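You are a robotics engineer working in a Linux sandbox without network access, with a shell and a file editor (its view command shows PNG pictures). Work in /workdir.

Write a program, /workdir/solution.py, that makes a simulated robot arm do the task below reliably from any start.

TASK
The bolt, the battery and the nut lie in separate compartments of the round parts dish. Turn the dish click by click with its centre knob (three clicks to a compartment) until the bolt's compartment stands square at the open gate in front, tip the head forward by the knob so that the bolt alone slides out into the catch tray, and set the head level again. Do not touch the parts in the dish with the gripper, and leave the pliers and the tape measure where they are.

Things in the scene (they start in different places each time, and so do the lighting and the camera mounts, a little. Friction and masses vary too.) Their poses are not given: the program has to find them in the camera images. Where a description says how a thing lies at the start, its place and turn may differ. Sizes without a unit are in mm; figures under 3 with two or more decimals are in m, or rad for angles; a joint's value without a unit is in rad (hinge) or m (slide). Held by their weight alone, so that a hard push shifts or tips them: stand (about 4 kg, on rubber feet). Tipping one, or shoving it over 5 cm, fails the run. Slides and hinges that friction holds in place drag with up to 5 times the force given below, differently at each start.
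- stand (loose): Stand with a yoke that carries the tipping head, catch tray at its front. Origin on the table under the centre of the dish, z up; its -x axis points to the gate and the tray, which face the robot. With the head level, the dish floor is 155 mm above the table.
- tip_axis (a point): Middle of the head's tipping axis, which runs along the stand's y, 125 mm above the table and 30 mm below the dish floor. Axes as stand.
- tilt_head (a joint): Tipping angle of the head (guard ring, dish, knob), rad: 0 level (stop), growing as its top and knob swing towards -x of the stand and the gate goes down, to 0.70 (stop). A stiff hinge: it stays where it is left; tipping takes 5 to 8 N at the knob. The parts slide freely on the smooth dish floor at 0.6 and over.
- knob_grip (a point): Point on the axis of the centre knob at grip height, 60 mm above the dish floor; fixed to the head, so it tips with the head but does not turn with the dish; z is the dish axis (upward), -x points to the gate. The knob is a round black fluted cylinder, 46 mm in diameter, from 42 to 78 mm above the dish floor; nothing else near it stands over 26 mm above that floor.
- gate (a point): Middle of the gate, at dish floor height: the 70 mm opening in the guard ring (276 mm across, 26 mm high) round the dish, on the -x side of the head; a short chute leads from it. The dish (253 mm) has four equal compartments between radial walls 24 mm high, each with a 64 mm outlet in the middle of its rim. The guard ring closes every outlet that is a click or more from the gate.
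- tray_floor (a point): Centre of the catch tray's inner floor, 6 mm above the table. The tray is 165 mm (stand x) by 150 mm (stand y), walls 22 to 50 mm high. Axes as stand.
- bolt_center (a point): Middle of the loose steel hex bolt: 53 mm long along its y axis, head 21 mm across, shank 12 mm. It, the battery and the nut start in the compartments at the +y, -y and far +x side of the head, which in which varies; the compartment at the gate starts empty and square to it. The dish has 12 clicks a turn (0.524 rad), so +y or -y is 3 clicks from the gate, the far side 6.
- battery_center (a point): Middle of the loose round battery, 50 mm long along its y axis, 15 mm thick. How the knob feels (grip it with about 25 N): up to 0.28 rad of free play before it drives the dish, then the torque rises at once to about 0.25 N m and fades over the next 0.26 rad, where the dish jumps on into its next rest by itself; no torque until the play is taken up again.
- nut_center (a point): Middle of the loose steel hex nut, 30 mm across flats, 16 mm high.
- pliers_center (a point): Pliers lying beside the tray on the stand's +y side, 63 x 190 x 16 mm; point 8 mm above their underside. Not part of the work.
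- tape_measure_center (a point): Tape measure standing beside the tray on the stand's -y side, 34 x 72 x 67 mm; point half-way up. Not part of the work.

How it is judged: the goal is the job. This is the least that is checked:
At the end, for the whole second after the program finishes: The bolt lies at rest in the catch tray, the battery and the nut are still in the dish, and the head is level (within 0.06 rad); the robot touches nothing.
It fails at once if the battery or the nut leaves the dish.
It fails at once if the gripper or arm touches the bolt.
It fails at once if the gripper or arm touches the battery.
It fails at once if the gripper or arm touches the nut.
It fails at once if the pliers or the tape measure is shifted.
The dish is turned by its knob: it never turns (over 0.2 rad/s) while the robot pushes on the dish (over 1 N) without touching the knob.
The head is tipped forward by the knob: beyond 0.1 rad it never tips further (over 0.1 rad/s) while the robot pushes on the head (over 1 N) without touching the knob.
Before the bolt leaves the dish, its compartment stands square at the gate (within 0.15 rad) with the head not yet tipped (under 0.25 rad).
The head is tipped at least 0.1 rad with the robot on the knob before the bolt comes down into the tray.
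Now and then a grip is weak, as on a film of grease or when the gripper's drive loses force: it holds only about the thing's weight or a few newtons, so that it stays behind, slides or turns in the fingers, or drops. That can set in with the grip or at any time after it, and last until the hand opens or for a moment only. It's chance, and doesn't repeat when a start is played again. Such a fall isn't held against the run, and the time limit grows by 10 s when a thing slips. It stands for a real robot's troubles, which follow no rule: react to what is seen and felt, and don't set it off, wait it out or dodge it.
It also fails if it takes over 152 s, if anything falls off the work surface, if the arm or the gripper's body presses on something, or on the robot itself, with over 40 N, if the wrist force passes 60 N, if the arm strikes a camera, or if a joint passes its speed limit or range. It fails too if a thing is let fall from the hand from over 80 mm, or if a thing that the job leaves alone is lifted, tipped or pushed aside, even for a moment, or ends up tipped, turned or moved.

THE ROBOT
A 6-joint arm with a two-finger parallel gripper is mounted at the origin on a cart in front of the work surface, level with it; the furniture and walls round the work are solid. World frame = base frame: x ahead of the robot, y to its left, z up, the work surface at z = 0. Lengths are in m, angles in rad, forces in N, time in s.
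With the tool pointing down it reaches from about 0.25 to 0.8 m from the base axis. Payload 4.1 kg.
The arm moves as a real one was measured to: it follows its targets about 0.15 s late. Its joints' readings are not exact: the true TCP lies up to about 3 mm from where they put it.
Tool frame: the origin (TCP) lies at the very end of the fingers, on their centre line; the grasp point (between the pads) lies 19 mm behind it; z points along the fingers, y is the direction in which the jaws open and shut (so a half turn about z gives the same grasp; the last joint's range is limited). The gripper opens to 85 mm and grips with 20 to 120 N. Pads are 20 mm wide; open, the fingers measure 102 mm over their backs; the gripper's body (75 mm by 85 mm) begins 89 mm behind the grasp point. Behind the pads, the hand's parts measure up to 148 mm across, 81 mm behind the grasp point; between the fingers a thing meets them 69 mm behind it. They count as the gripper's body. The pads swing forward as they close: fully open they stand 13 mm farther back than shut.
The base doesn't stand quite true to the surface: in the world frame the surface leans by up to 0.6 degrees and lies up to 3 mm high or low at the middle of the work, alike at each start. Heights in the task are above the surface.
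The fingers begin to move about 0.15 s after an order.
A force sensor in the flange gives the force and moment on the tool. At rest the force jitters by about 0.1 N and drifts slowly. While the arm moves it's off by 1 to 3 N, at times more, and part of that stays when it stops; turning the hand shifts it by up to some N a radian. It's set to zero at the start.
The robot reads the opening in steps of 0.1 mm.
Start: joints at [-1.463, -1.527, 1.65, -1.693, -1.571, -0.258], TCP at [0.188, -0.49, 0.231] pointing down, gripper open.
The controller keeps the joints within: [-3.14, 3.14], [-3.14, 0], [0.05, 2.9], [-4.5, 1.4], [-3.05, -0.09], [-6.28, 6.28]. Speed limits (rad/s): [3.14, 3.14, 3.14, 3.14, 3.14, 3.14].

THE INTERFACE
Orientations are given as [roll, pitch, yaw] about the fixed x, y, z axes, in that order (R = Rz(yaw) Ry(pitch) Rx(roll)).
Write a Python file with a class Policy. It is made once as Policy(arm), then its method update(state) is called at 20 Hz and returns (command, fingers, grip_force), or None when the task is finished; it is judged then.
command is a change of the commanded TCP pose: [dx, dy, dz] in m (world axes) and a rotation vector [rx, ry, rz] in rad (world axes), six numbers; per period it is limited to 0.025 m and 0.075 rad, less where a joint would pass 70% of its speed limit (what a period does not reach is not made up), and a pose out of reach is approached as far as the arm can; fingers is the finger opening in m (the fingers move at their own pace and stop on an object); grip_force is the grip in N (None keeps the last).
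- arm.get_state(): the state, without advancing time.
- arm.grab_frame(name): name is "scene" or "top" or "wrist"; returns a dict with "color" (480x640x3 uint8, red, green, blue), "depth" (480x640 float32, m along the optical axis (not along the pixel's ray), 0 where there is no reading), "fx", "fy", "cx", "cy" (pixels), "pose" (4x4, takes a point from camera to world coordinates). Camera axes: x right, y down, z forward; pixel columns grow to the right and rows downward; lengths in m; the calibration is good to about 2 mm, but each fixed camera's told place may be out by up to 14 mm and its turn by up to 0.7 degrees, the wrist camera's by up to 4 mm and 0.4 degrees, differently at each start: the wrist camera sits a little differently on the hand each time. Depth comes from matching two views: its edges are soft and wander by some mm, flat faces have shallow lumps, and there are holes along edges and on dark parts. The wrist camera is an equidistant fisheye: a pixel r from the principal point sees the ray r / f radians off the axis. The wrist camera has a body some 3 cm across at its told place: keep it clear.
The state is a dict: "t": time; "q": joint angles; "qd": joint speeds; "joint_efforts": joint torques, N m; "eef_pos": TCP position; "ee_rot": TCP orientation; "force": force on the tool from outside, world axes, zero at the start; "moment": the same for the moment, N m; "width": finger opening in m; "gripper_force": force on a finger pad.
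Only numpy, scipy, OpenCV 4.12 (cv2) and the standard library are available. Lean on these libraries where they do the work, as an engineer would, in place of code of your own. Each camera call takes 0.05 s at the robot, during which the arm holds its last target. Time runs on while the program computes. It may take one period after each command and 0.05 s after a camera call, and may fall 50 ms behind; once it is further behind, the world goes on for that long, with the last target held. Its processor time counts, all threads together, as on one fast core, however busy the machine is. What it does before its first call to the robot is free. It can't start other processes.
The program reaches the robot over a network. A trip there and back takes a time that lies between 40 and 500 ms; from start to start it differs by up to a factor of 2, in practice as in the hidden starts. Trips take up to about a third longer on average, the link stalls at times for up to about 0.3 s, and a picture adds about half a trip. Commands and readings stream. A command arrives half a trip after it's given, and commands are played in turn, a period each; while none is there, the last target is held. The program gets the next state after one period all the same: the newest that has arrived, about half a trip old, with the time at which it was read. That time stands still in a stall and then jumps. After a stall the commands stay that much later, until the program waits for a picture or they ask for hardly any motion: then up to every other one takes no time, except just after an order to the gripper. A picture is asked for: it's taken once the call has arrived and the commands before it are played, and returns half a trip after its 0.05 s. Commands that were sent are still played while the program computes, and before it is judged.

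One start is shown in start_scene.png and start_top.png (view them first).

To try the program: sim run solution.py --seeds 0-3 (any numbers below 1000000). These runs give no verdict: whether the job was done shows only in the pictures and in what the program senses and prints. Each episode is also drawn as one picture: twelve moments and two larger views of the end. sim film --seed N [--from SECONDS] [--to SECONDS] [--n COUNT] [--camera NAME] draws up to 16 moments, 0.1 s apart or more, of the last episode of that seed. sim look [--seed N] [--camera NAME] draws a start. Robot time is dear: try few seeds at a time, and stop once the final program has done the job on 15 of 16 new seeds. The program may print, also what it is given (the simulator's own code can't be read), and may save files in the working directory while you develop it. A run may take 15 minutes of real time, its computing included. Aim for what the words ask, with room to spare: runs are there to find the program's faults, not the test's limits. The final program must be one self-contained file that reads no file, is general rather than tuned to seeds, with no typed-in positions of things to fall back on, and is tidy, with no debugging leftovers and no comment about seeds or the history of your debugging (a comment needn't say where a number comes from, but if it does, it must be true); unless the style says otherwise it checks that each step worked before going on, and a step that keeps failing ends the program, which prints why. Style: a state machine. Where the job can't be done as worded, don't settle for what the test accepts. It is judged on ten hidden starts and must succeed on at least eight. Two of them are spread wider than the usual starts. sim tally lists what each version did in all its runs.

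View /workdir/start_scene.png

View /workdir/start_top.png

```bash
cd /workdir; ls -la; sim --help; sim run --help; sim look --help; sim film --help; nproc; python3 -V; python3 -c "import matplotlib; print(matplotlib.__version__)"
```

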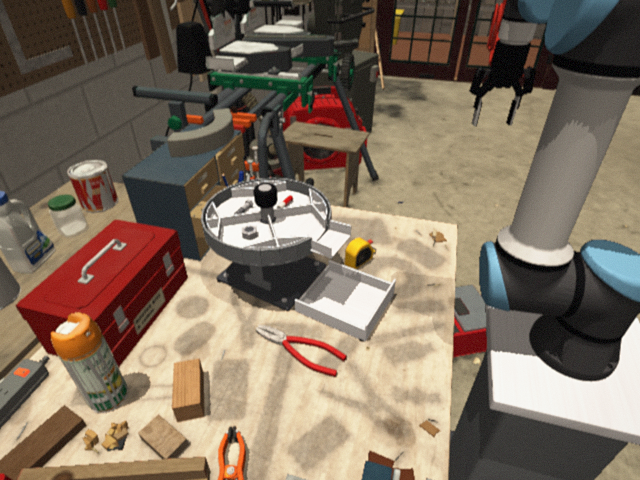

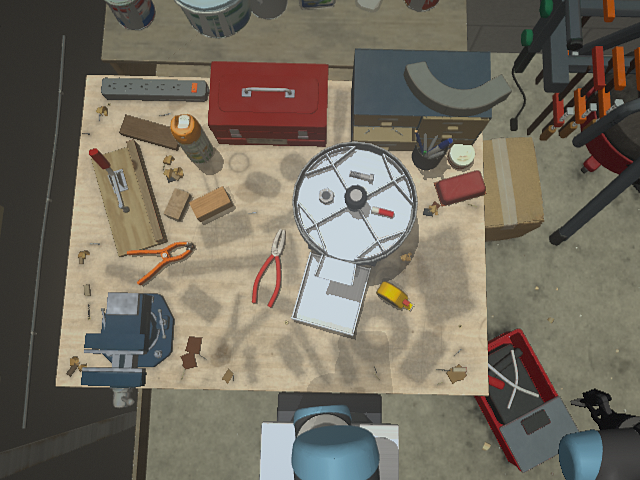

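```text
total 1008
drwxr-xr-x  3 agent agent   4096 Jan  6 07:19 .
drwxr-xr-x 23 root  root    4096 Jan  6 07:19 ..
drwxr-xr-x  2 agent agent   4096 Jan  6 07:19 pics
-rw-r--r--  1 agent agent 557108 Jan  1  1970 start_scene.png
-rw-r--r--  1 agent agent 455847 Jan  1  1970 start_top.png
usage: sim [-h] {run,look,film,tally} ...

positional arguments:
  {run,look,film,tally}

options:
  -h, --help            show this help message and exit
usage: sim run [-h] [--seeds SEEDS] [--film] program

positional arguments:
  program

options:
  -h, --help     show this help message and exit
  --seeds SEEDS
  --film
usage: sim look [-h] [--seed SEED] [--camera CAMERA]

options:
  -h, --help       show this help message and exit
  --seed SEED
  --camera CAMERA
usage: sim film [-h] [--seed SEED] [--from START] [--to STOP] [--n N]
                [--camera CAMERA]

options:
  -h, --help       show this help message and exit
  --seed SEED
  --from START
  --to STOP
  --n N
  --camera CAMERA
4
Python 3.13.15
Traceback (most recent call last):
  File "<string>", line 1, in <module>
    import matplotlib; print(matplotlib.__version__)
    ^^^^^^^^^^^^^^^^^
ModuleNotFoundError: No module named 'matplotlib'
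```

```bash
cd /workdir; mkdir -p data; cat > cap.py <<'E'
import numpy as np, pickle, time, os
class Policy:
    def __init__(s, arm):
        s.arm=arm
    def update(s, st):
        d={'st':st}
        for n in ('top','scene','wrist'):
            d[n]=s.arm.grab_frame(n); print(n, s.arm.get_state()['t'])
        print(st)
        for n in ('top','scene','wrist'): print(n,{k:v for k,v in d[n].items() if k not in('color','depth')})
        pickle.dump(d,open('/workdir/data/cap_%d.pkl'%(time.time()*1000),'wb'))
        return None
E
sim run cap.py --seeds 0-5; ls data pics; sim tally
```

```text
seed 0: ran (3.07 s)
  peaks (forces smoothed over 0.04 s; joint_speed as a share of its limit): {'wrist_N': 0.02, 'joint_speed': 0.0}
  printed:
    top 0.4083
    scene 1.0
    wrist 1.5917
    {'t': 0.0, 'q': array([-1.463112, -1.527108,  1.649616, -1.6932  , -1.5708  , -0.25812 ]), 'qd': array([ 0.00061666, -0.00020041, -0.00114821, -0.00037698, -0.00089158,
           -0.00015632]), 'joint_efforts': array([-1.90791340e-01, -2.49095002e+01, -2.29394158e+01, -2.55681156e+00,
           -1.85802572e-02,  1.71647397e-02]), 'eef_pos': array([ 0.18777677, -0.49024966,  0.23115494]), 'ee_rot': array([-3.14156957e+00,  1.01808248e-04, -1.20499200e+00]), 'force': array([0., 0., 0.]), 'moment': array([-4.26964389e-05, -6.00752536e-04,  3.63401457e-04]), 'gripper_force': 0.0, 'width': 0.085412}
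    top {'fx': 600.9007828248286, 'fy': 600.9007828248286, 'cx': 332.35361685083546, 'cy': 241.74024571571024, 'pose': array([[-0.00307457, -0.98793263,  0.15485369,  0.34282212],
           [-0.99999396,  0.00278606, -0.00208012,  0.0245114 ],
           [ 0.00162358, -0.15485915, -0.98793523,  1.44613019],
           [ 0.        ,  0.        ,  0.        ,  1.        ]])}
    scene {'fx': 420.55924771758936, 'fy': 420.55924771758936, 'cx': 312.5415274692493, 'cy': 245.07245856752934, 'pose': array([[-0.96414356, -0.13419295,  0.22895293,  0.31428717],
           [-0.26401901,  0.57232849, -0.77635949,  0.64048281],
           [-0.02685431, -0.80896993, -0.58723632,  0.63493759],
           [ 0.        ,  0.        ,  0.        ,  1.        ]])}
    wrist {'fx': 371.64829954431775, 'fy': 371.64829954431775, 'cx': 322.1469528455226, 'cy': 237.76094977983644, 'pose': array([[-0.93395416, -0.3487001 , -0.07834453,  0.18977407],
           [-0.35739019,  0.91039202,  0.2084673 , -0.56092826],
           [-0.00136834,  0.22269847, -0.97488641,  0.4193894 ],
           [ 0.        ,  0.        ,  0.        ,  1.        ]])}
seed 1: ran (3.72 s)
  peaks (forces smoothed over 0.04 s; joint_speed as a share of its limit): {'wrist_N': 0.02, 'joint_speed': 0.0}
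  printed:
    top 0.55
    scene 1.3583
    wrist 2.1667
    {'t': 0.0, 'q': array([-1.4631  , -1.527096,  1.649604, -1.693212, -1.5708  , -0.258096]), 'qd': array([-8.71059636e-05,  2.95698167e-04, -9.98106777e-04,  4.22361178e-06,
            1.06677722e-03,  7.31673087e-04]), 'joint_efforts': array([ -0.18149254, -24.96573001, -22.91819268,  -2.55044346,
             0.02880438,   0.03994427]), 'eef_pos': array([ 0.1877836 , -0.49025615,  0.23115592]), 'ee_rot': array([-3.14157264e+00,  9.02062690e-05, -1.20500400e+00]), 'force': array([0., 0., 0.]), 'moment': array([0.00696306, 0.00464177, 0.00262376]), 'gripper_force': 0.0, 'width': 0.085412}
    top {'fx': 600.9007828248286, 'fy': 600.9007828248286, 'cx': 332.35361685083546, 'cy': 241.74024571571024, 'pose': array([[-1.88809901e-02, -9.91172273e-01,  1.31228939e-01,
             3.32811766e-01],
           [-9.99821300e-01,  1.88405951e-02, -1.54950994e-03,
             1.68383888e-02],
           [-9.36600019e-04, -1.31234744e-01, -9.91350879e-01,
             1.43519658e+00],
           [ 0.00000000e+00,  0.00000000e+00,  0.00000000e+00,
             1.00000000e+00]])}
    scene {'fx': 420.55924771758936, 'fy': 420.55924771758936, 'cx': 312.5415274692493, 'cy': 245.07245856752934, 'pose': array([[-0.94664958, -0.17947158,  0.26766494,  0.33396762],
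           [-0.32190441,  0.56587288, -0.75905562,  0.66120339],
           [-0.01523542, -0.80472221, -0.59345602,  0.63013505],
           [ 0.        ,  0.        ,  0.        ,  1.        ]])}
    wrist {'fx': 371.64829954431775, 'fy': 371.64829954431775, 'cx': 322.1469528455226, 'cy': 237.76094977983644, 'pose': array([[-0.93395408, -0.34870031, -0.0783446 ,  0.18977522],
           [-0.35739042,  0.91039193,  0.20846731, -0.56092783],
           [-0.00136833,  0.22269851, -0.97488641,  0.41939354],
           [ 0.        ,  0.        ,  0.        ,  1.        ]])}
seed 2: ran (3.72 s)
  peaks (forces smoothed over 0.04 s; joint_speed as a share of its limit): {'wrist_N': 0.02, 'joint_speed': 0.0}
  printed:
    top 0.5417
    scene 1.35
    wrist 2.1667
    {'t': 0.0, 'q': array([-1.463088, -1.527096,  1.649604, -1.6932  , -1.570812, -0.258084]), 'qd': array([-0.00021402, -0.0003397 ,  0.00051812,  0.00041377,  0.00057365,
           -0.00090464]), 'joint_efforts': array([-1.90637295e-01, -2.50035283e+01, -2.29410915e+01, -2.55766639e+00,
           -1.46893429e-02, -3.08758327e-02]), 'eef_pos': array([ 0.1877854 , -0.49025061,  0.23115472]), 'ee_rot': array([-3.14158118e+00,  1.04871820e-04, -1.20500400e+00]), 'force': array([0., 0., 0.]), 'moment': array([-0.00010689,  0.00101158,  0.00076283]), 'gripper_force': 0.0, 'width': 0.085412}
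    top {'fx': 600.9007828248286, 'fy': 600.9007828248286, 'cx': 332.35361685083546, 'cy': 241.74024571571024, 'pose': array([[-0.03033407, -0.98747163,  0.15485355,  0.32572331],
           [-0.99949688,  0.03140252,  0.00445765,  0.00549594],
           [-0.0092646 , -0.15464042, -0.98792738,  1.47293769],
           [ 0.        ,  0.        ,  0.        ,  1.        ]])}
    scene {'fx': 420.55924771758936, 'fy': 420.55924771758936, 'cx': 312.5415274692493, 'cy': 245.07245856752934, 'pose': array([[-0.95155954, -0.17704449,  0.25137559,  0.30705246],
           [-0.30734504,  0.57050656, -0.76161755,  0.6466288 ],
           [-0.00857123, -0.80198349, -0.5972847 ,  0.63552521],
           [ 0.        ,  0.        ,  0.        ,  1.        ]])}
    wrist {'fx': 371.64829954431775, 'fy': 371.64829954431775, 'cx': 322.1469528455226, 'cy': 237.76094977983644, 'pose': array([[-0.93395408, -0.34870031, -0.0783446 ,  0.18977703],
           [-0.35739042,  0.91039193,  0.20846731, -0.56092133],
           [-0.00136833,  0.22269851, -0.97488641,  0.4193969 ],
           [ 0.        ,  0.        ,  0.        ,  1.        ]])}
seed 3: ran (3.72 s)
  peaks (forces smoothed over 0.04 s; joint_speed as a share of its limit): {'wrist_N': 0.02, 'joint_speed': 0.0}
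  printed:
    top 0.5583
    scene 1.3583
    wrist 2.1667
    {'t': 0.0, 'q': array([-1.463088, -1.527096,  1.649592, -1.6932  , -1.570776, -0.258096]), 'qd': array([-3.81617343e-04,  6.24783420e-04, -1.76788432e-05,  6.16353378e-04,
           -2.44051453e-04, -6.65647455e-04]), 'joint_efforts': array([-2.26526894e-01, -2.50670332e+01, -2.29507519e+01, -2.50955863e+00,
            5.54553240e-03, -6.13683164e-03]), 'eef_pos': array([ 0.18779691, -0.49025367,  0.23116058]), 'ee_rot': array([-3.14154943e+00,  8.40805070e-05, -1.20499200e+00]), 'force': array([0., 0., 0.]), 'moment': array([-0.00548163,  0.00085857,  0.00417879]), 'gripper_force': 0.0, 'width': 0.085412}
    top {'fx': 600.9007828248286, 'fy': 600.9007828248286, 'cx': 332.35361685083546, 'cy': 241.74024571571024, 'pose': array([[-1.21049446e-02, -9.90315775e-01,  1.38304502e-01,
             3.40108989e-01],
           [-9.99926695e-01,  1.19506554e-02, -1.94595787e-03,
             5.56643857e-03],
           [ 2.74283331e-04, -1.38317920e-01, -9.90387842e-01,
             1.46630883e+00],
           [ 0.00000000e+00,  0.00000000e+00,  0.00000000e+00,
             1.00000000e+00]])}
    scene {'fx': 420.55924771758936, 'fy': 420.55924771758936, 'cx': 312.5415274692493, 'cy': 245.07245856752934, 'pose': array([[-0.94808563, -0.19259483,  0.25306298,  0.31916005],
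           [-0.31792815,  0.55540448, -0.76840586,  0.66011271],
           [ 0.00743868, -0.8089704 , -0.58780232,  0.64048546],
           [ 0.        ,  0.        ,  0.        ,  1.        ]])}
    wrist {'fx': 371.64829954431775, 'fy': 371.64829954431775, 'cx': 322.1469528455226, 'cy': 237.76094977983644, 'pose': array([[-0.9339541 , -0.34870024, -0.07834461,  0.18977506],
           [-0.35739035,  0.91039194,  0.20846739, -0.56092616],
           [-0.00136832,  0.22269859, -0.97488639,  0.41939206],
           [ 0.        ,  0.        ,  0.        ,  1.        ]])}
seed 4: ran (3.43 s)
  peaks (forces smoothed over 0.04 s; joint_speed as a share of its limit): {'wrist_N': 0.02, 'joint_speed': 0.0}
  printed:
    top 0.5
    scene 1.2
    wrist 1.9083
    {'t': 0.0, 'q': array([-1.4631  , -1.527096,  1.649604, -1.693188, -1.570788, -0.258096]), 'qd': array([-3.47890881e-06,  3.57288856e-04, -4.18525364e-04, -4.07690863e-04,
           -5.12724315e-04,  8.57660166e-05]), 'joint_efforts': array([-1.98115508e-01, -2.50367990e+01, -2.29509440e+01, -2.54066159e+00,
           -5.30379634e-02, -2.34527187e-02]), 'eef_pos': array([ 0.18778648, -0.49024839,  0.23115352]), 'ee_rot': array([-3.14155491e+00,  1.10348453e-04, -1.20500400e+00]), 'force': array([0., 0., 0.]), 'moment': array([ 0.0009724 , -0.00181871,  0.00851067]), 'gripper_force': 0.0, 'width': 0.085412}
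    top {'fx': 600.9007828248286, 'fy': 600.9007828248286, 'cx': 332.35361685083546, 'cy': 241.74024571571024, 'pose': array([[-0.03794893, -0.98689793,  0.15681947,  0.33671043],
           [-0.99927573,  0.03703733, -0.0087322 ,  0.01388217],
           [ 0.00280961, -0.15703726, -0.98758868,  1.42833664],
           [ 0.        ,  0.        ,  0.        ,  1.        ]])}
    scene {'fx': 420.55924771758936, 'fy': 420.55924771758936, 'cx': 312.5415274692493, 'cy': 245.07245856752934, 'pose': array([[-0.95081252, -0.18584741,  0.24782309,  0.32461198],
           [-0.30976472,  0.56742636, -0.76293719,  0.6685014 ],
           [ 0.00116854, -0.80217708, -0.59708506,  0.65885523],
           [ 0.        ,  0.        ,  0.        ,  1.        ]])}
    wrist {'fx': 371.64829954431775, 'fy': 371.64829954431775, 'cx': 322.1469528455226, 'cy': 237.76094977983644, 'pose': array([[-0.93395409, -0.34870029, -0.07834457,  0.18977502],
           [-0.35739039,  0.91039197,  0.20846719, -0.56092985],
           [-0.00136831,  0.22269838, -0.97488643,  0.41939402],
           [ 0.        ,  0.        ,  0.        ,  1.        ]])}
seed 5: ran (3.46 s)
  peaks (forces smoothed over 0.04 s; joint_speed as a share of its limit): {'wrist_N': 0.02, 'joint_speed': 0.0}
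  printed:
    top 0.4917
    scene 1.2167
    wrist 1.9417
    {'t': 0.0, 'q': array([-1.463088, -1.527108,  1.649604, -1.693212, -1.570788, -0.25812 ]), 'qd': array([ 0.00038429,  0.00119036, -0.00062521, -0.00086176,  0.00027065,
           -0.00017232]), 'joint_efforts': array([-1.93874003e-01, -2.51153901e+01, -2.29938938e+01, -2.52089757e+00,
           -6.45468850e-02,  1.99760591e-02]), 'eef_pos': array([ 0.18779308, -0.49025268,  0.23116201]), 'ee_rot': array([-3.14156410e+00,  7.55401702e-05, -1.20496800e+00]), 'force': array([0., 0., 0.]), 'moment': array([-0.00819059, -0.00288072, -0.00069877]), 'gripper_force': 0.0, 'width': 0.085412}
    top {'fx': 600.9007828248286, 'fy': 600.9007828248286, 'cx': 332.35361685083546, 'cy': 241.74024571571024, 'pose': array([[-2.51105699e-02, -9.86120660e-01,  1.64120395e-01,
             3.13324030e-01],
           [-9.99684089e-01,  2.45914009e-02, -5.19465429e-03,
             1.26240062e-02],
           [ 1.08660548e-03, -1.64198988e-01, -9.86426638e-01,
             1.46046595e+00],
           [ 0.00000000e+00,  0.00000000e+00,  0.00000000e+00,
             1.00000000e+00]])}
    scene {'fx': 420.55924771758936, 'fy': 420.55924771758936, 'cx': 312.5415274692493, 'cy': 245.07245856752934, 'pose': array([[-0.94446246, -0.16998977,  0.28123681,  0.32502739],
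           [-0.32822116,  0.53008052, -0.7818475 ,  0.67319921],
           [-0.01617208, -0.83073348, -0.55643539,  0.63297546],
           [ 0.        ,  0.        ,  0.        ,  1.        ]])}
    wrist {'fx': 371.64829954431775, 'fy': 371.64829954431775, 'cx': 322.1469528455226, 'cy': 237.76094977983644, 'pose': array([[-0.9339541 , -0.34870024, -0.07834465,  0.18977634],
           [-0.35739036,  0.91039196,  0.20846729, -0.56092142],
           [-0.00136826,  0.2226985 , -0.97488641,  0.41939439],
           [ 0.        ,  0.        ,  0.        ,  1.        ]])}
6 run
data:
cap_1799219990964.pkl
cap_1799219991981.pkl
cap_1799219992340.pkl
cap_1799219992391.pkl
cap_1799220007465.pkl
cap_1799220008983.pkl

pics:
version 1, cap.py: 6 runs, on seeds 0-5; peak wrist force 0 N, highest fall 0 mm, largest shift of a thing to be left alone 0 mm
The program as it stands hasn't run.
```

```bash
cd /workdir; cat > v.py <<'E'
import pickle,glob,numpy as np,cv2
def cloud(f):
    v,u=np.mgrid[:480,:640]; d=f['depth']
    P=np.stack([(u-f['cx'])/f['fx']*d,(v-f['cy'])/f['fy']*d,d],-1)
    return P@f['pose'][:3,:3].T+f['pose'][:3,3]
rows=[]
for p in sorted(glob.glob('data/cap_*')):
    d=pickle.load(open(p,'rb')); f=d['top']; P=cloud(f)
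    z=cv2.applyColorMap(np.clip(P[...,2]/0.26*255,0,255).astype('u1'),cv2.COLORMAP_JET); z[f['depth']==0]=0
    rows.append(np.vstack([f['color'][90:370,200:480,::-1],z[90:370,200:480]]))
im=np.vstack([np.hstack(rows[:3]),np.hstack(rows[3:])])
cv2.imwrite('a.png',cv2.resize(im,None,fx=1.6,fy=1.6,interpolation=cv2.INTER_CUBIC))
cv2.imwrite('b.png',d['wrist']['color'][...,::-1])
E
python3 v.py
```

View /workdir/a.png

View /workdir/b.png

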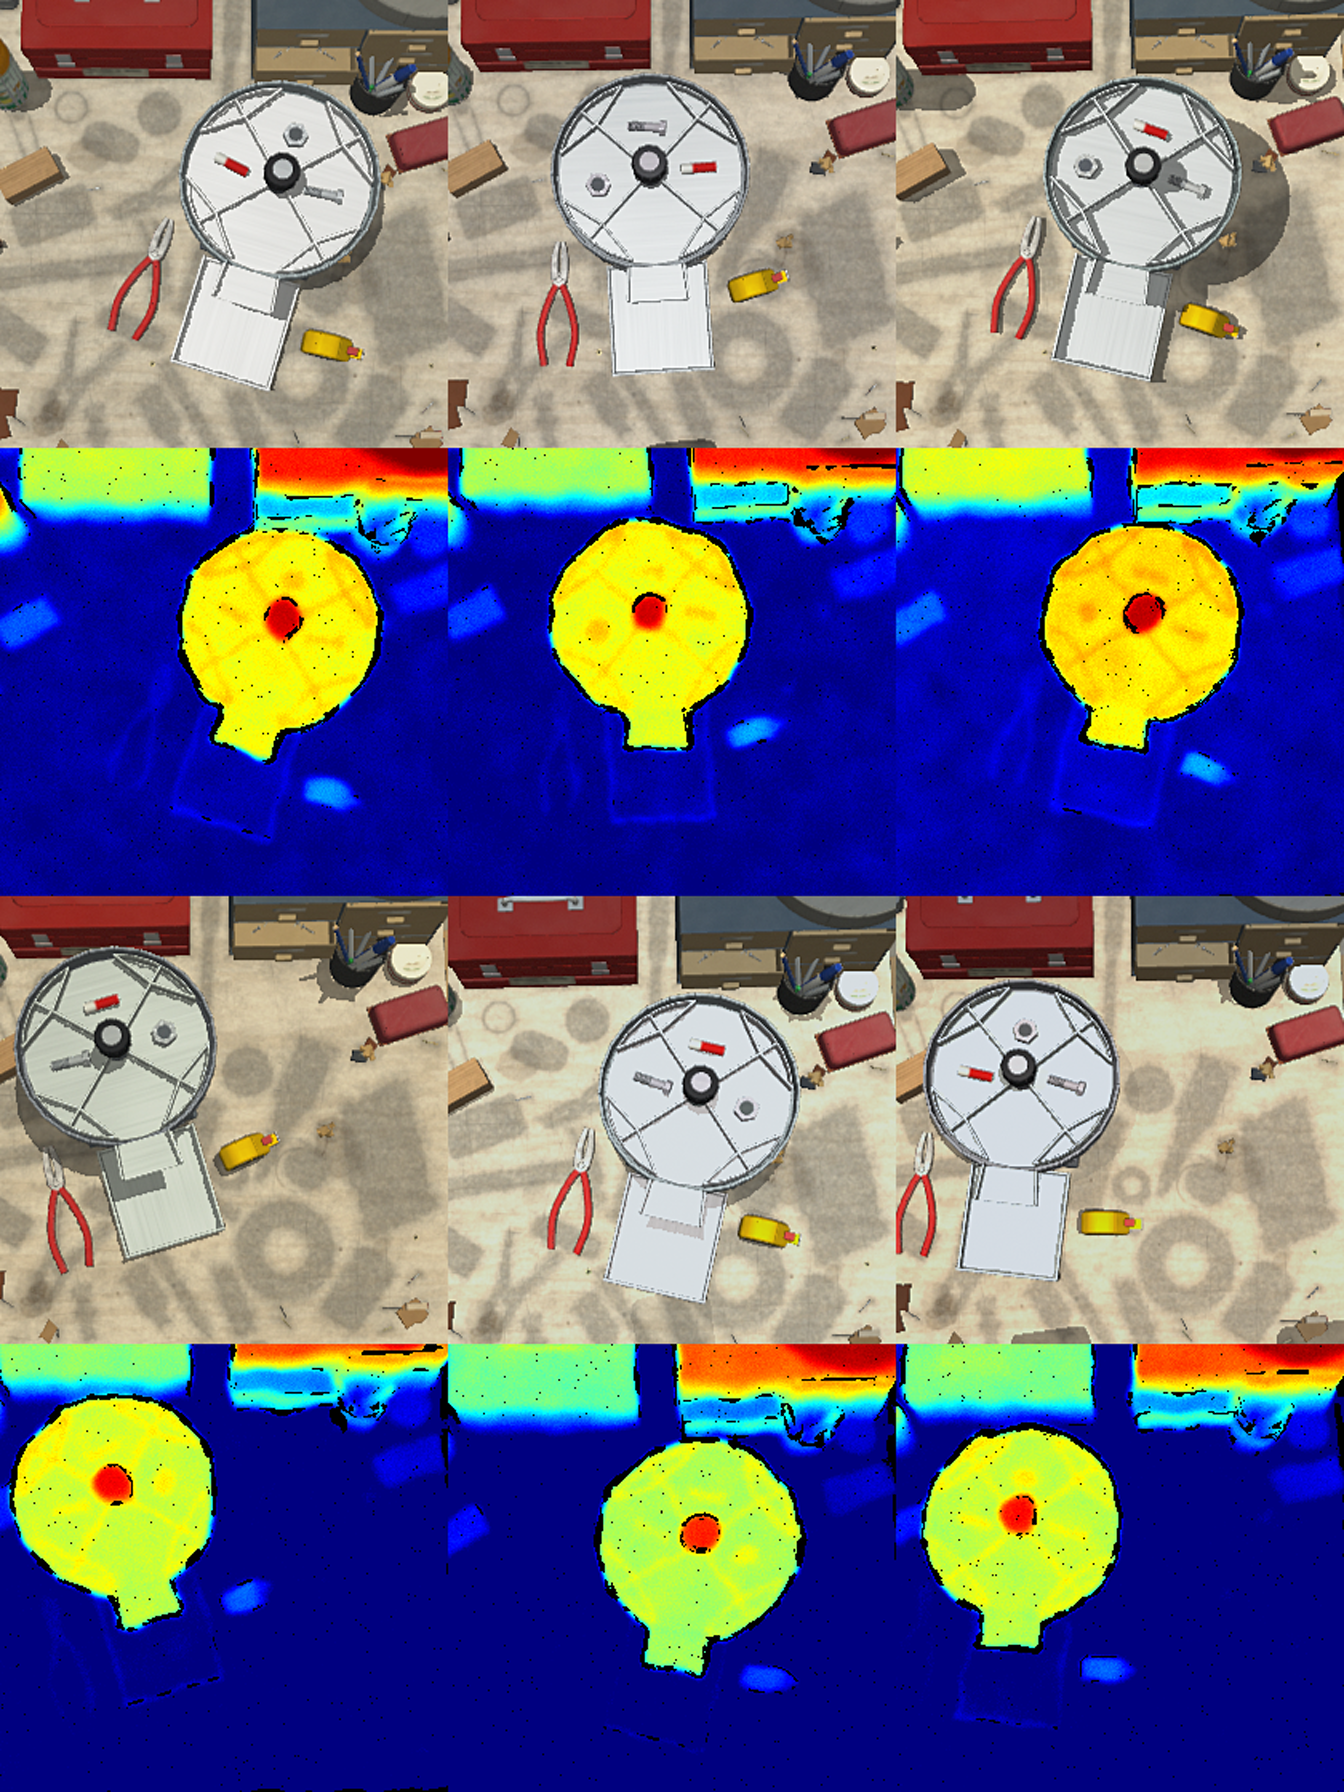

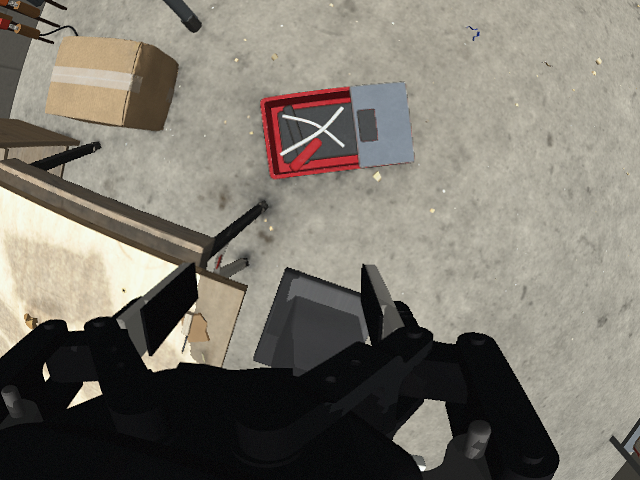

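```bash
cd /workdir; cat > base.py <<'E'
import numpy as np, cv2, pickle, time
from scipy.spatial.transform import Rotation as Rot
DT=0.05
def rays(f,fisheye):
    v,u=np.mgrid[:480,:640].astype(np.float32)
    x,y=(u-f['cx'])/f['fx'],(v-f['cy'])/f['fy']
    if fisheye:
        r=np.maximum(np.hypot(x,y),1e-6); k=np.tan(r)/r; x,y=x*k,y*k
    return np.stack([x,y,np.ones_like(x)],-1)
def cloud(f,fisheye):
    P=rays(f,fisheye)*f['depth'][...,None]
    return P@f['pose'][:3,:3].T+f['pose'][:3,3]
def coarse(f):
    P=cloud(f,False)[f['depth']>0]
    c=0.005; lo=np.array([0.2,-0.6]); n=(160,240)
    ij=np.floor((P[:,:2]-lo)/c).astype(int); ok=(ij>=0).all(1)&(ij<n).all(1)
    H=np.zeros(n,np.float32); np.maximum.at(H,tuple(ij[ok].T),P[ok,2].astype(np.float32))
    r=np.hypot(*np.mgrid[-34:35,-34:35])*c
    def share(m,k): return cv2.filter2D(m.astype(np.float32),-1,(k/k.sum()).astype(np.float32),borderType=cv2.BORDER_CONSTANT)
    lev=(H>0.125)&(H<0.2)
    s=share(lev,(r>0.035)&(r<0.13))+share((H>0.205)&(H<0.26),r<0.02)-share(lev,(r>0.145)&(r<0.17))
    i=np.unravel_index(s.argmax(),n); xy=lo+(np.array(i)+.5)*c
    d=P[:,:2]-xy; rr=np.hypot(*d.T)
    m=(rr>0.15)&(rr<0.2)&(P[:,2]>0.115)&(P[:,2]<0.2)&(d[:,0]<-0.05)
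    a=np.median(np.arctan2(-d[m,1],-d[m,0]))
    return xy,a,s.max(),m.sum()
def down(yaw): return Rot.from_euler('xyz',[np.pi,0,yaw])
class Base:
    def __init__(s,arm):
        s.arm=arm; s.gen=None; s.open=0.085; s.F=25; s.log=[]; s.frames={}; s.tag=''
    def update(s,st):
        s.st=st
        if s.gen is None:
            s.p=np.array(st['eef_pos']); s.R=Rot.from_euler('xyz',st['ee_rot']); s.gen=s.main()
        s.log.append((s.tag,dict(st),s.p.copy(),s.R.as_rotvec()))
        try: p,R=next(s.gen)
        except StopIteration:
            pickle.dump((s.log,s.frames),open('/workdir/data/%s_%d.pkl'%(s.name,time.time()*1000),'wb')); return None
        c=np.r_[p-s.p,(R*s.R.inv()).as_rotvec()]; s.p,s.R=p,R
        return c,s.open,s.F
    def wait(s,T):
        for _ in range(int(T/DT)): yield s.p,s.R
    def move(s,p,turn=0,v=0.25,w=1.0):
        p0,R0=s.p,s.R
        n=int(max(np.linalg.norm(p-p0)/v,abs(turn)/w,0.3)*1.57/DT)+1
        for i in range(1,n+1):
            k=.5-.5*np.cos(np.pi*i/n)
            yield p0+(p-p0)*k, Rot.from_rotvec([0,0,turn*k])*R0
    def grab(s,key,name):
        f=s.arm.grab_frame(name); s.frames[key]=f; return f
E
cat > t1.py <<'E'
class Policy(Base):
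    name='look'
    def main(s):
        xy,a,sc,n=coarse(s.grab('top','top')); print(xy,a,sc,n)
        s.frames['coarse']=(xy,a)
        yield from s.move(np.r_[s.p[:2],0.33])
        yield from s.move(np.r_[xy,0.33],a-np.pi/2-s.st['ee_rot'][2])
        yield from s.move(np.r_[xy,0.29])
        yield from s.wait(0.5)
        s.grab('w0','wrist'); print(s.arm.get_state()['q'])
        yield from s.move(s.p,-np.pi/2)
        yield from s.wait(0.5)
        s.grab('w1','wrist')
        yield from s.move(s.p,-np.pi/2)
        yield from s.wait(0.5)
        s.grab('w2','wrist');print(s.arm.get_state()['q'])
        s.grab('scene','scene'); s.grab('top2','top')
E
python3 -c "
from base import *
import glob
for p in sorted(glob.glob('data/cap_*')): print(coarse(pickle.load(open(p,'rb'))['top']))
"; cat base.py t1.py > run1.py; sim run run1.py --seeds 0-3; ls pics data
```

```text
(array([ 0.6375, -0.0725]), np.float64(-0.29441265359908086), np.float32(1.8597561), np.int64(539))
(array([0.6225, 0.0175]), np.float64(0.07994599425205162), np.float32(1.881233), np.int64(449))
(array([ 0.6275, -0.0425]), np.float64(-0.2991561387454479), np.float32(1.8953252), np.int64(450))
(array([0.6375, 0.1475]), np.float64(0.27121376425398974), np.float32(1.9161522), np.int64(563))
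(array([ 0.6025, -0.0575]), np.float64(-0.29223826565731664), np.float32(1.8918974), np.int64(452))
(array([0.6275, 0.1225]), np.float64(-0.14404064402655828), np.float32(1.9161564), np.int64(404))
seed 0: ran (16.47 s, 0.05 s of it while the program computed)
  peaks (forces smoothed over 0.04 s; joint_speed as a share of its limit): {'wrist_N': 1.08, 'joint_speed': 0.31}
  printed:
    [ 0.6375 -0.0725] -0.29441265359908086 1.8597561 539
    [-0.323688 -1.242936  1.158216 -1.486104 -1.57068   1.54152 ]
    [-0.323604 -1.242864  1.158132 -1.486044 -1.570896  4.683204]
seed 1: ran (18.78 s)
  peaks (forces smoothed over 0.04 s; joint_speed as a share of its limit): {'wrist_N': 1.08, 'joint_speed': 0.31}
  printed:
    [0.6375 0.1475] 0.27121376425398974 1.9161522 563
    [ 0.021096 -1.209276  1.11222  -1.473708 -1.570704  1.320648]
    [ 0.021168 -1.209276  1.112172 -1.473708 -1.570872  4.462344]
seed 2: ran (17.73 s)
  peaks (forces smoothed over 0.04 s; joint_speed as a share of its limit): {'wrist_N': 1.06, 'joint_speed': 0.31}
  printed:
    [ 0.6275 -0.0425] -0.2991561387454479 1.8953252 450
    [-0.282372 -1.27584   1.2021   -1.497084 -1.57068   1.587576]
    [-0.282288 -1.27578   1.202004 -1.497012 -1.570896  4.729272]
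seed 3: ran (18.07 s, 0.05 s of it while the program computed)
  peaks (forces smoothed over 0.04 s; joint_speed as a share of its limit): {'wrist_N': 1.07, 'joint_speed': 0.31}
  printed:
    [0.6225 0.0175] 0.07994599425205162 1.881233 449
    [-0.18882  -1.291752  1.222908 -1.501956 -1.570716  1.302012]
    [-0.188712 -1.291704  1.22286  -1.501956 -1.570884  4.443696]
seed 0 drawn, picture: /workdir/pics/film_10_0.png
seed 1 drawn, picture: /workdir/pics/film_10_1.png
seed 2 drawn, picture: /workdir/pics/film_10_2.png
seed 3 drawn, picture: /workdir/pics/film_10_3.png
4 run
data:
cap_1799219990964.pkl
cap_1799219991981.pkl
cap_1799219992340.pkl
cap_1799219992391.pkl
cap_1799220007465.pkl
cap_1799220008983.pkl
look_1799220168663.pkl
look_1799220168818.pkl
look_1799220169424.pkl
look_1799220175340.pkl

pics:
film_10_0.png
film_10_1.png
film_10_2.png
film_10_3.png
```

```bash
cd /workdir; cat > v.py <<'E'
from base import *
import glob
rows=[]
for p in sorted(glob.glob('data/look_*'))[:2]:
    log,F=pickle.load(open(p,'rb'))
    a=[];b=[]
    for k in('w0','w1','w2'):
        f=F[k]; P=cloud(f,True)
        z=cv2.applyColorMap(np.clip((P[...,2]-.13)/0.11*255,0,255).astype('u1'),cv2.COLORMAP_JET); z[f['depth']==0]=0
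        a.append(f['color'][...,::-1]); b.append(z)
    rows+= [np.hstack(a),np.hstack(b)]
cv2.imwrite('a.png',np.vstack(rows))
E
python3 v.py
```

View /workdir/a.png

View /workdir/pics/film_10_0.png

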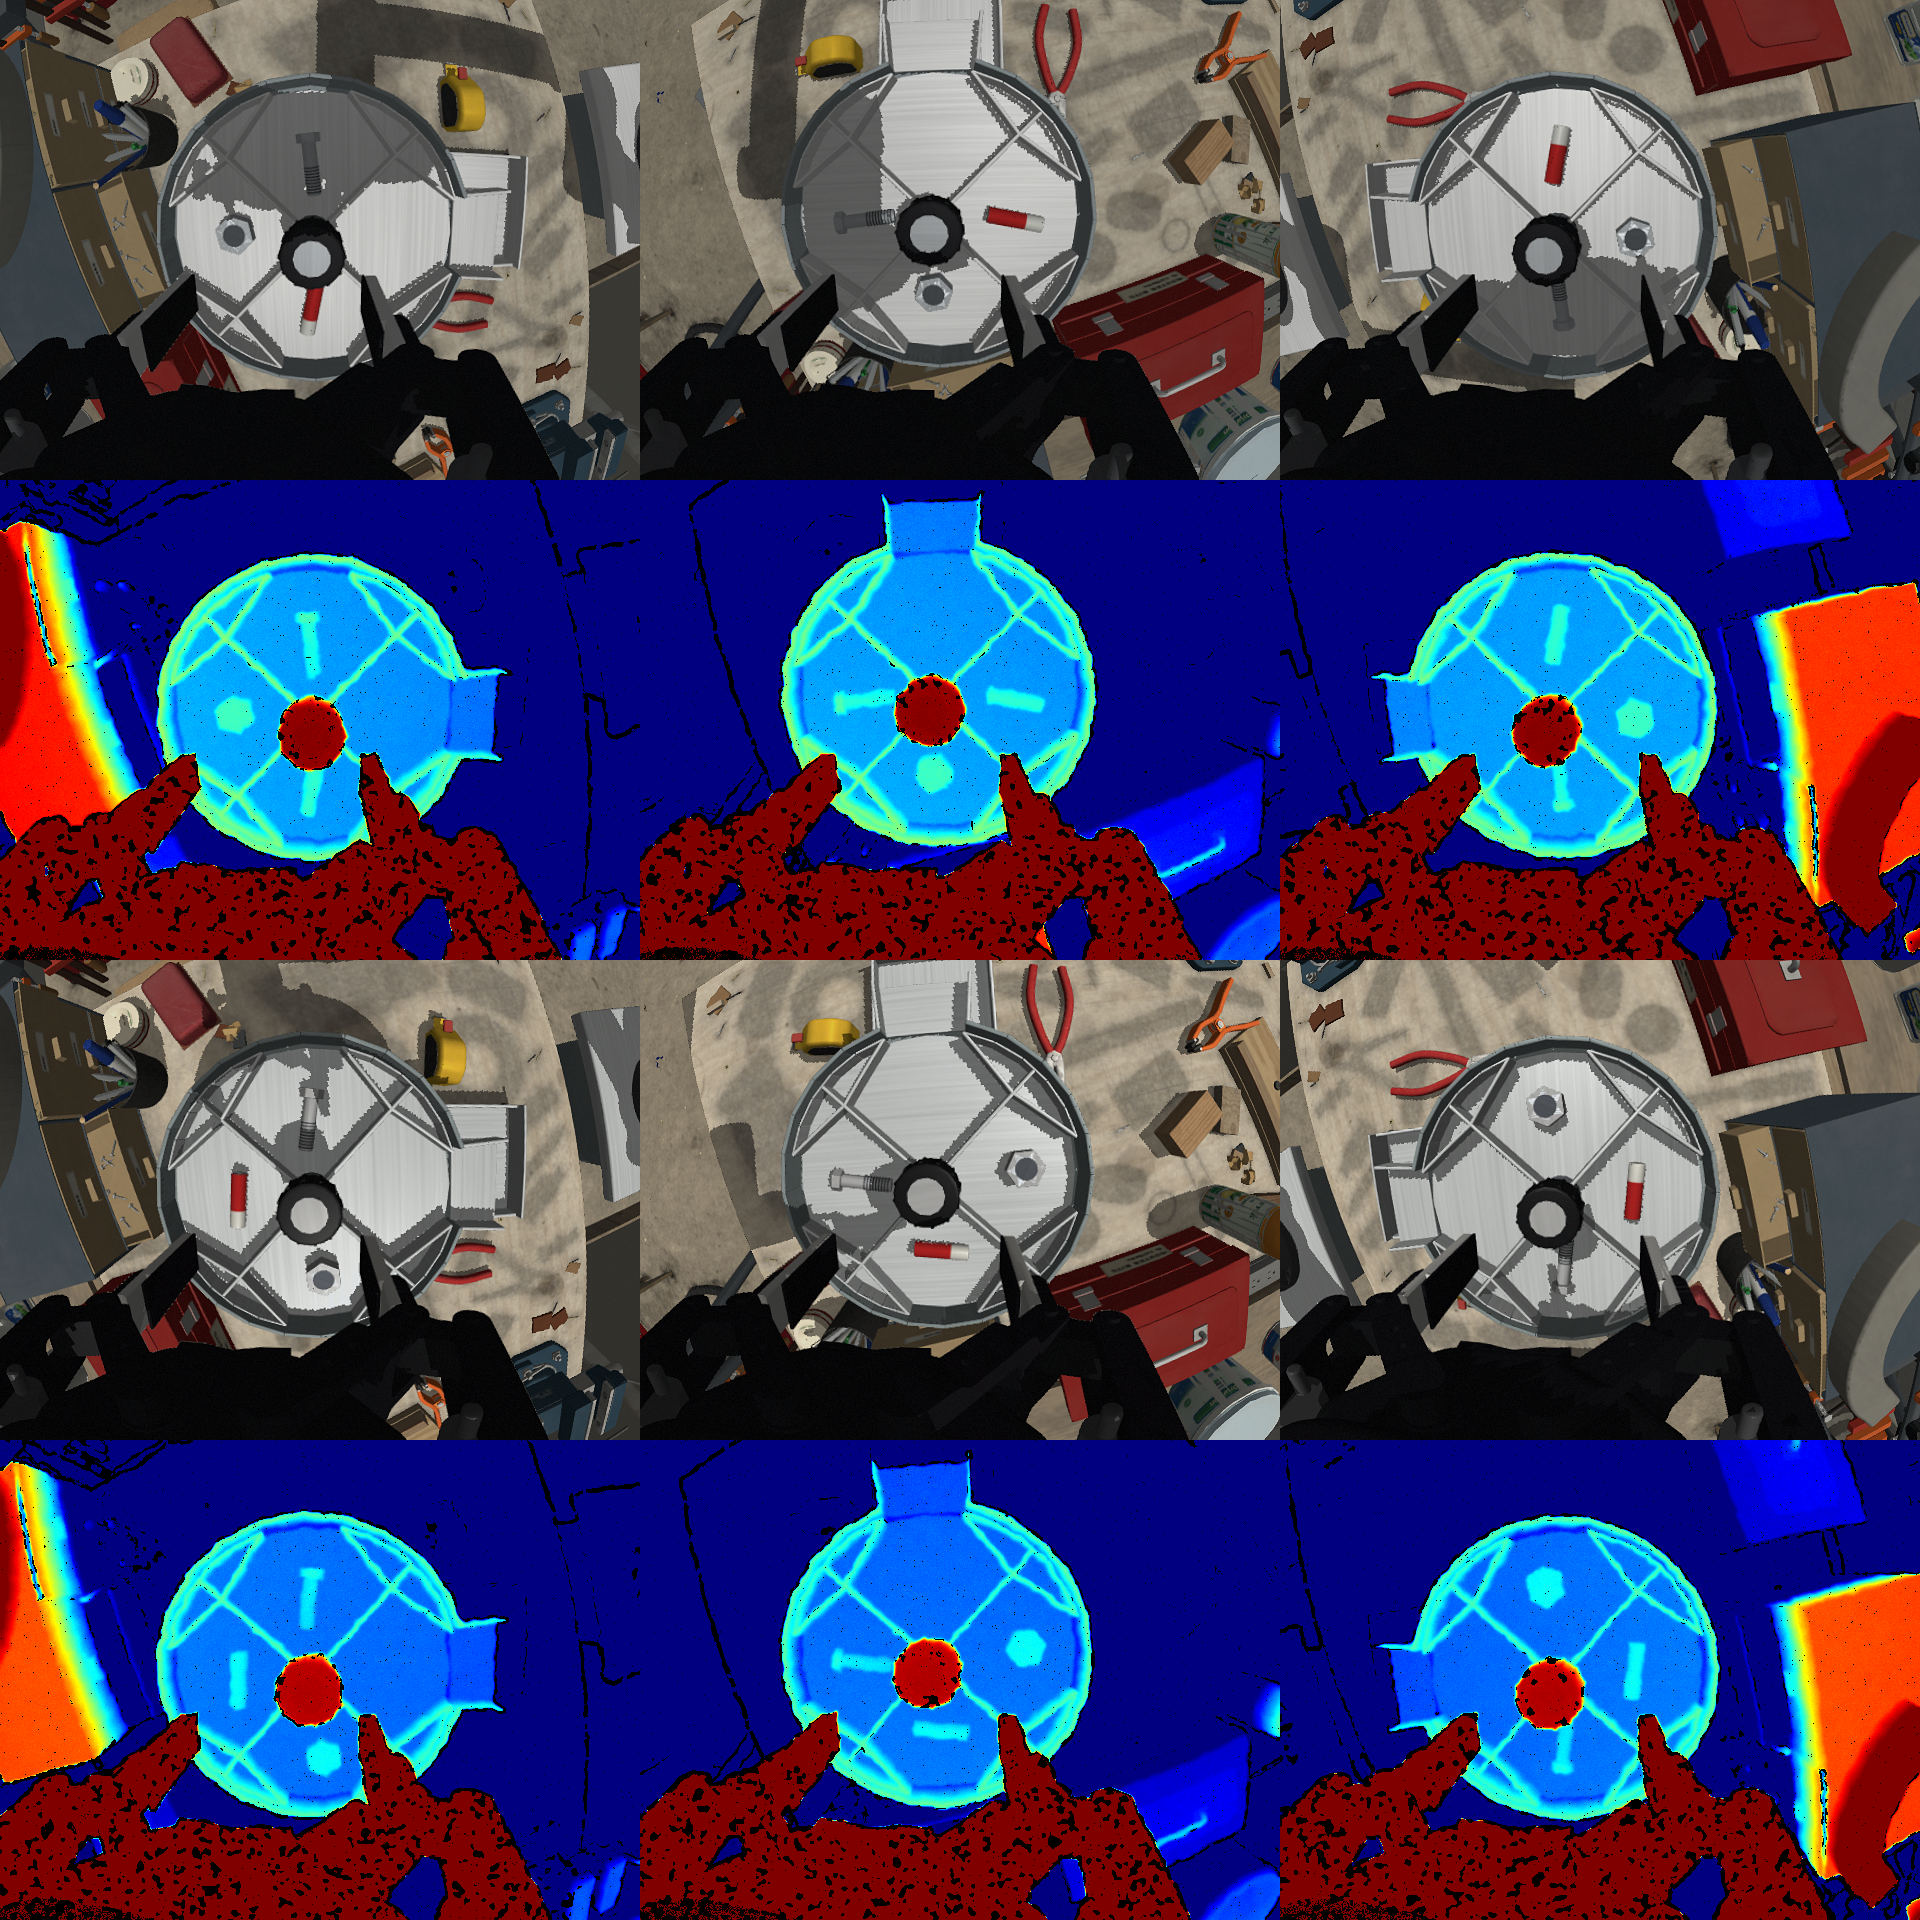

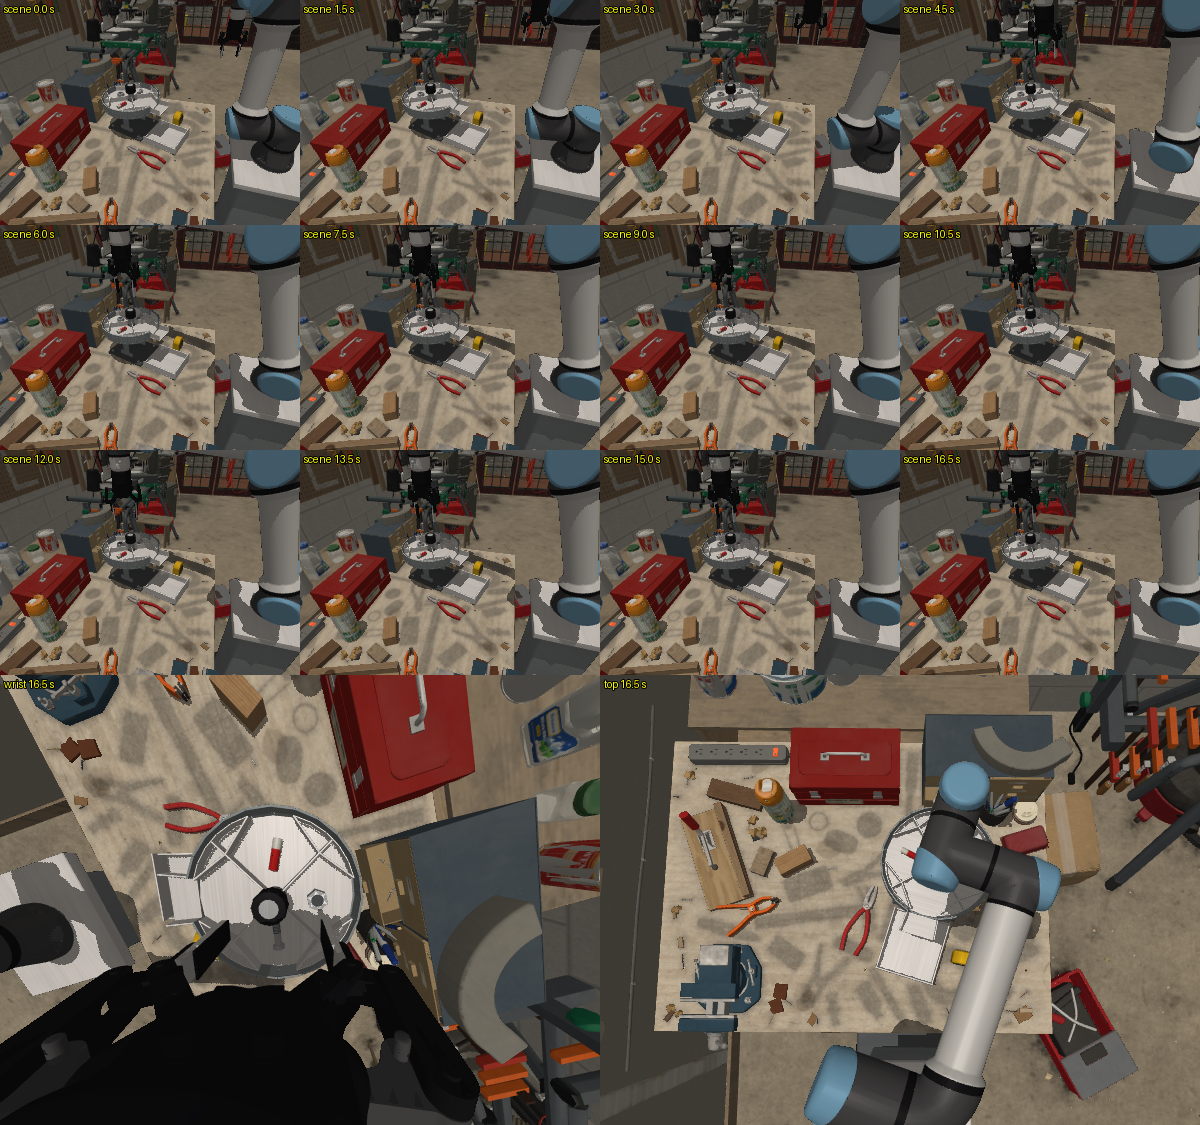

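```bash
cd /workdir; cat > per.py <<'E'
from base import *
from scipy.optimize import least_squares
def plane(P,n,c):
    h=(P-c)@n
    hist,e=np.histogram(h,40,(-.02,.02)); h=h-e[hist.argmax()]-.0005
    for tol in(.006,.004,.002,.002):
        Q=P[abs(h)<tol]; c=Q.mean(0); n=np.linalg.eigh(np.cov(Q.T))[1][:,0]; n=n*np.sign(n[2]); h=(P-c)@n
    return n,c
def measure(f,xy,a):
    P=cloud(f,True)[f['depth']>0]
    c0=np.r_[xy,.155]
    r=np.hypot(*(P-c0)[:,:2].T); P=P[(r<.22)&(P[:,2]>.12)&(P[:,2]<.26)]
    r=np.hypot(*(P-c0)[:,:2].T)
    n,c=plane(P[r<.11],np.array([0,0,1.]),c0)
    h=(P-c)@n
    K=P[(r<.05)&(h>.07)&(h<.085)]
    ck,rk=cv2.minEnclosingCircle(K[:,:2].astype('f4')*1000)
    hull=cv2.convexHull(K[:,:2].astype('f4')*1000); m=cv2.moments(hull); ch=np.array([m['m10'],m['m01']])/m['m00']/1000
    W=P[(h>.012)&(h<.03)][:,:2]-ch
    r=np.hypot(*W.T)
    w=W[(r>.03)&(r<.085)]
    ang=np.arange(-.8,.8,.01)+a
    def dist(p,w):
        u=np.array([np.cos(p[2]+np.pi/4),np.sin(p[2]+np.pi/4)]); d=w-p[:2]
        A=d@u;B=d@[-u[1],u[0]]
        return np.where(abs(A)<abs(B),A,B)
    sc=[(abs(dist(np.r_[0,0,t],w))<.003).sum() for t in ang]
    p=np.r_[0,0,ang[np.argmax(sc)]]
    w=w[abs(dist(p,w))<.006]
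    p=least_squares(dist,p,args=(w,),loss='soft_l1',f_scale=.002).x
    g=W[(r>.132)&(r<.145)]
    q=least_squares(lambda q:np.hypot(*(g-q[:2]).T)-q[2],[0,0,.137],loss='soft_l1',f_scale=.002).x
    C=P[(abs(h+.004)<.008)][:,:2]-ch; rr=np.hypot(*C.T); C=C[(rr>.145)&(rr<.165)&(C[:,0]<-.05)]
    an=np.arctan2(-C[:,1],-C[:,0]); 
    return dict(n=n,z=c[2]-n[:2]@(ch-c[:2])/n[2],top=np.median(h[(h>.07)&(h<.085)&(np.hypot(*(P[:,:2]-ch).T)<.02)]),knob=ch,rk=rk,cross=ch+p[:2],wall=p[2],ring=ch+q[:2],R=q[2],chute=np.percentile(an,[5,95]).mean())
if __name__=='__main__':
    import glob
    np.set_printoptions(precision=4,suppress=True,linewidth=220)
    for p in sorted(glob.glob('data/look_*')):
        log,F=pickle.load(open(p,'rb')); xy,a=F['coarse']; print(xy,a)
        M=[measure(F[k],xy,a) for k in('w0','w1','w2')]
        M.append({k:(M[0][k]+M[2][k])/2 for k in M[0]})
        for m in M: print(' '.join('%s %s'%(k,np.round(v,4)) for k,v in m.items()))
        P=cloud(F['w1'],True); m=(abs(P[...,2])<.012)&(F['w1']['depth']>0)&(np.hypot(*(P[...,:2]-xy).transpose(2,0,1))<.35); print('table',np.median(P[m][:,2]))
    for l in log[::12]: print(round(l[1]['t'],2),l[1]['eef_pos']-l[2],l[1]['force'],l[1]['moment'])
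E
python3 per.py
```

```text
[ 0.6375 -0.0725] -0.29441265359908086
n [-0.0172  0.0047  0.9998] z 0.1611 top 0.0777 knob [ 0.6232 -0.0658] rk 23.7836 cross [ 0.6239 -0.0663] wall -0.28 ring [ 0.6227 -0.0651] R 0.1342 chute -0.3001
n [-0.0096  0.0112  0.9999] z 0.1612 top 0.0777 knob [ 0.6233 -0.0676] rk 23.0254 cross [ 0.624  -0.0678] wall -0.2793 ring [ 0.623  -0.0676] R 0.1341 chute -0.2715
n [-0.0029  0.0037  1.    ] z 0.1613 top 0.0777 knob [ 0.6218 -0.068 ] rk 23.7837 cross [ 0.6222 -0.0679] wall -0.2781 ring [ 0.6209 -0.0685] R 0.1344 chute -0.2591
n [-0.01    0.0042  0.9999] z 0.1612 top 0.0777 knob [ 0.6225 -0.0669] rk 23.7837 cross [ 0.623  -0.0671] wall -0.2791 ring [ 0.6218 -0.0668] R 0.1343 chute -0.2796
table 0.005267052810660616
[ 0.6275 -0.0425] -0.2991561387454479
n [-0.0091  0.0035  1.    ] z 0.1561 top 0.0784 knob [ 0.6148 -0.0374] rk 24.0298 cross [ 0.6144 -0.0378] wall -0.2405 ring [ 0.6148 -0.0373] R 0.1335 chute -0.2571
n [-0.011   0.0028  0.9999] z 0.156 top 0.0785 knob [ 0.6158 -0.0405] rk 24.1086 cross [ 0.616  -0.0405] wall -0.2416 ring [ 0.6157 -0.0405] R 0.1335 chute -0.2365
n [-0.0116  0.005   0.9999] z 0.156 top 0.0785 knob [ 0.6122 -0.0419] rk 24.3411 cross [ 0.6132 -0.0418] wall -0.2439 ring [ 0.612  -0.0418] R 0.1336 chute -0.2201
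n [-0.0103  0.0042  0.9999] z 0.156 top 0.0785 knob [ 0.6135 -0.0397] rk 24.1854 cross [ 0.6138 -0.0398] wall -0.2422 ring [ 0.6134 -0.0395] R 0.1335 chute -0.2386
table -0.00047378404316697487
[0.6225 0.0175] 0.07994599425205162
n [-0.0151  0.0015  0.9999] z 0.1596 top 0.0782 knob [0.6202 0.0271] rk 23.6529 cross [0.6211 0.0264] wall 0.0609 ring [0.6198 0.0273] R 0.1337 chute 0.0449
n [-0.0132  0.0084  0.9999] z 0.1595 top 0.0782 knob [0.6189 0.0263] rk 24.1346 cross [0.619  0.0258] wall 0.0604 ring [0.6188 0.0264] R 0.1334 chute 0.0672
n [-0.0067  0.0072  1.    ] z 0.1596 top 0.0783 knob [0.6261 0.0253] rk 39.4008 cross [0.62  0.028] wall 0.0836 ring [0.6208 0.0268] R 0.1332 chute 0.0533
n [-0.0109  0.0044  0.9999] z 0.1596 top 0.0783 knob [0.6232 0.0262] rk 31.5269 cross [0.6205 0.0272] wall 0.0723 ring [0.6203 0.027 ] R 0.1334 chute 0.0491
table 0.003162131563829107
[0.6375 0.1475] 0.27121376425398974
n [-0.0134  0.0009  0.9999] z 0.1583 top 0.0784 knob [0.6307 0.1346] rk 41.3525 cross [0.6313 0.1345] wall 0.2898 ring [0.6367 0.1322] R 0.1353 chute 0.3218
n [-0.0143  0.0057  0.9999] z 0.1585 top 0.0783 knob [0.6424 0.1373] rk 47.7699 cross [0.6408 0.1374] wall -0.4213 ring [0.642 0.13 ] R 0.1341 chute 0.3781
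n [-0.0099  0.0061  0.9999] z 0.1586 top 0.0782 knob [0.6424 0.1283] rk 38.8342 cross [0.6384 0.1255] wall 0.3142 ring [0.6379 0.1259] R 0.1331 chute 0.3119
n [-0.0116  0.0035  0.9999] z 0.1585 top 0.0783 knob [0.6366 0.1314] rk 40.0933 cross [0.6348 0.13  ] wall 0.302 ring [0.6373 0.129 ] R 0.1342 chute 0.3169
table 0.001553171488124644
0.0 [0. 0. 0.] [0. 0. 0.] [0.007  0.0046 0.0026]
1.15 [-0.      0.0001 -0.0972] [-0.0877  0.0612 -0.532 ] [ 0.0025  0.0052 -0.01  ]
1.75 [-0.0135 -0.0196 -0.0088] [-0.2443  0.2655  0.4175] [ 0.012  -0.     -0.0013]
2.35 [-0.0462 -0.0655 -0.    ] [-0.0119 -0.0886  0.0533] [-0.0131  0.0166 -0.0038]
2.95 [-0.073  -0.1038  0.    ] [-1.1482 -0.6473  0.1891] [-0.0267  0.0119 -0.0124]
3.55 [-0.0892 -0.1272  0.    ] [-0.3684  0.1719 -0.566 ] [-0.0121  0.0004  0.0072]
4.14 [-0.094  -0.1342 -0.    ] [0.0771 0.5039 0.5333] [ 0.005   0.0038 -0.0089]
4.75 [-0.0831 -0.1188  0.0001] [ 0.2101 -0.0836  0.6179] [-0.001  -0.0082  0.0062]
5.34 [-0.0625 -0.0892  0.0001] [-0.8494 -0.968  -0.1253] [ 0.003  -0.0085 -0.0134]
5.94 [-0.0317 -0.0452  0.0001] [-0.6889 -0.3134 -0.2211] [ 0.0121 -0.0214 -0.0038]
6.55 [-0.0034 -0.0048  0.0362] [-0.1701  0.3522  0.1703] [ 0.0185 -0.0142 -0.0013]
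7.15 [0.0001 0.     0.0102] [-0.3577  0.7966  0.0354] [-0.0133 -0.0178 -0.0042]
8.57 [ 0.  0. -0.] [-0.5074 -0.3123  0.4937] [-0.0158 -0.0044 -0.0105]
9.18 [-0.  0. -0.] [-0.5856 -0.4006  0.4409] [-0.0081 -0.0027 -0.0152]
9.78 [-0.  0. -0.] [-3.7328 -1.0268  0.8961] [-0.0073  0.0178 -0.0382]
10.38 [ 0. -0. -0.] [-5.1391  0.2005  0.5535] [ 0.0035  0.0255 -0.0348]
10.97 [ 0. -0.  0.] [-6.1691  1.3223  0.8982] [ 0.0071  0.0308 -0.0254]
12.39 [-0.  0. -0.] [-6.0842  1.1343  0.159 ] [ 0.0042  0.0262 -0.0294]
12.99 [-0.  0.  0.] [-6.3178  1.4492  0.6922] [ 0.0068  0.033  -0.0069]
13.59 [-0.  0. -0.] [-7.2594  3.5993  0.1976] [0.0228 0.0375 0.0283]
14.19 [ 0. -0. -0.] [-5.2881  6.2759  1.4633] [0.0389 0.023  0.0541]
14.79 [-0.  0. -0.] [-4.7838  7.2436  0.4689] [0.0389 0.0159 0.088 ]
```

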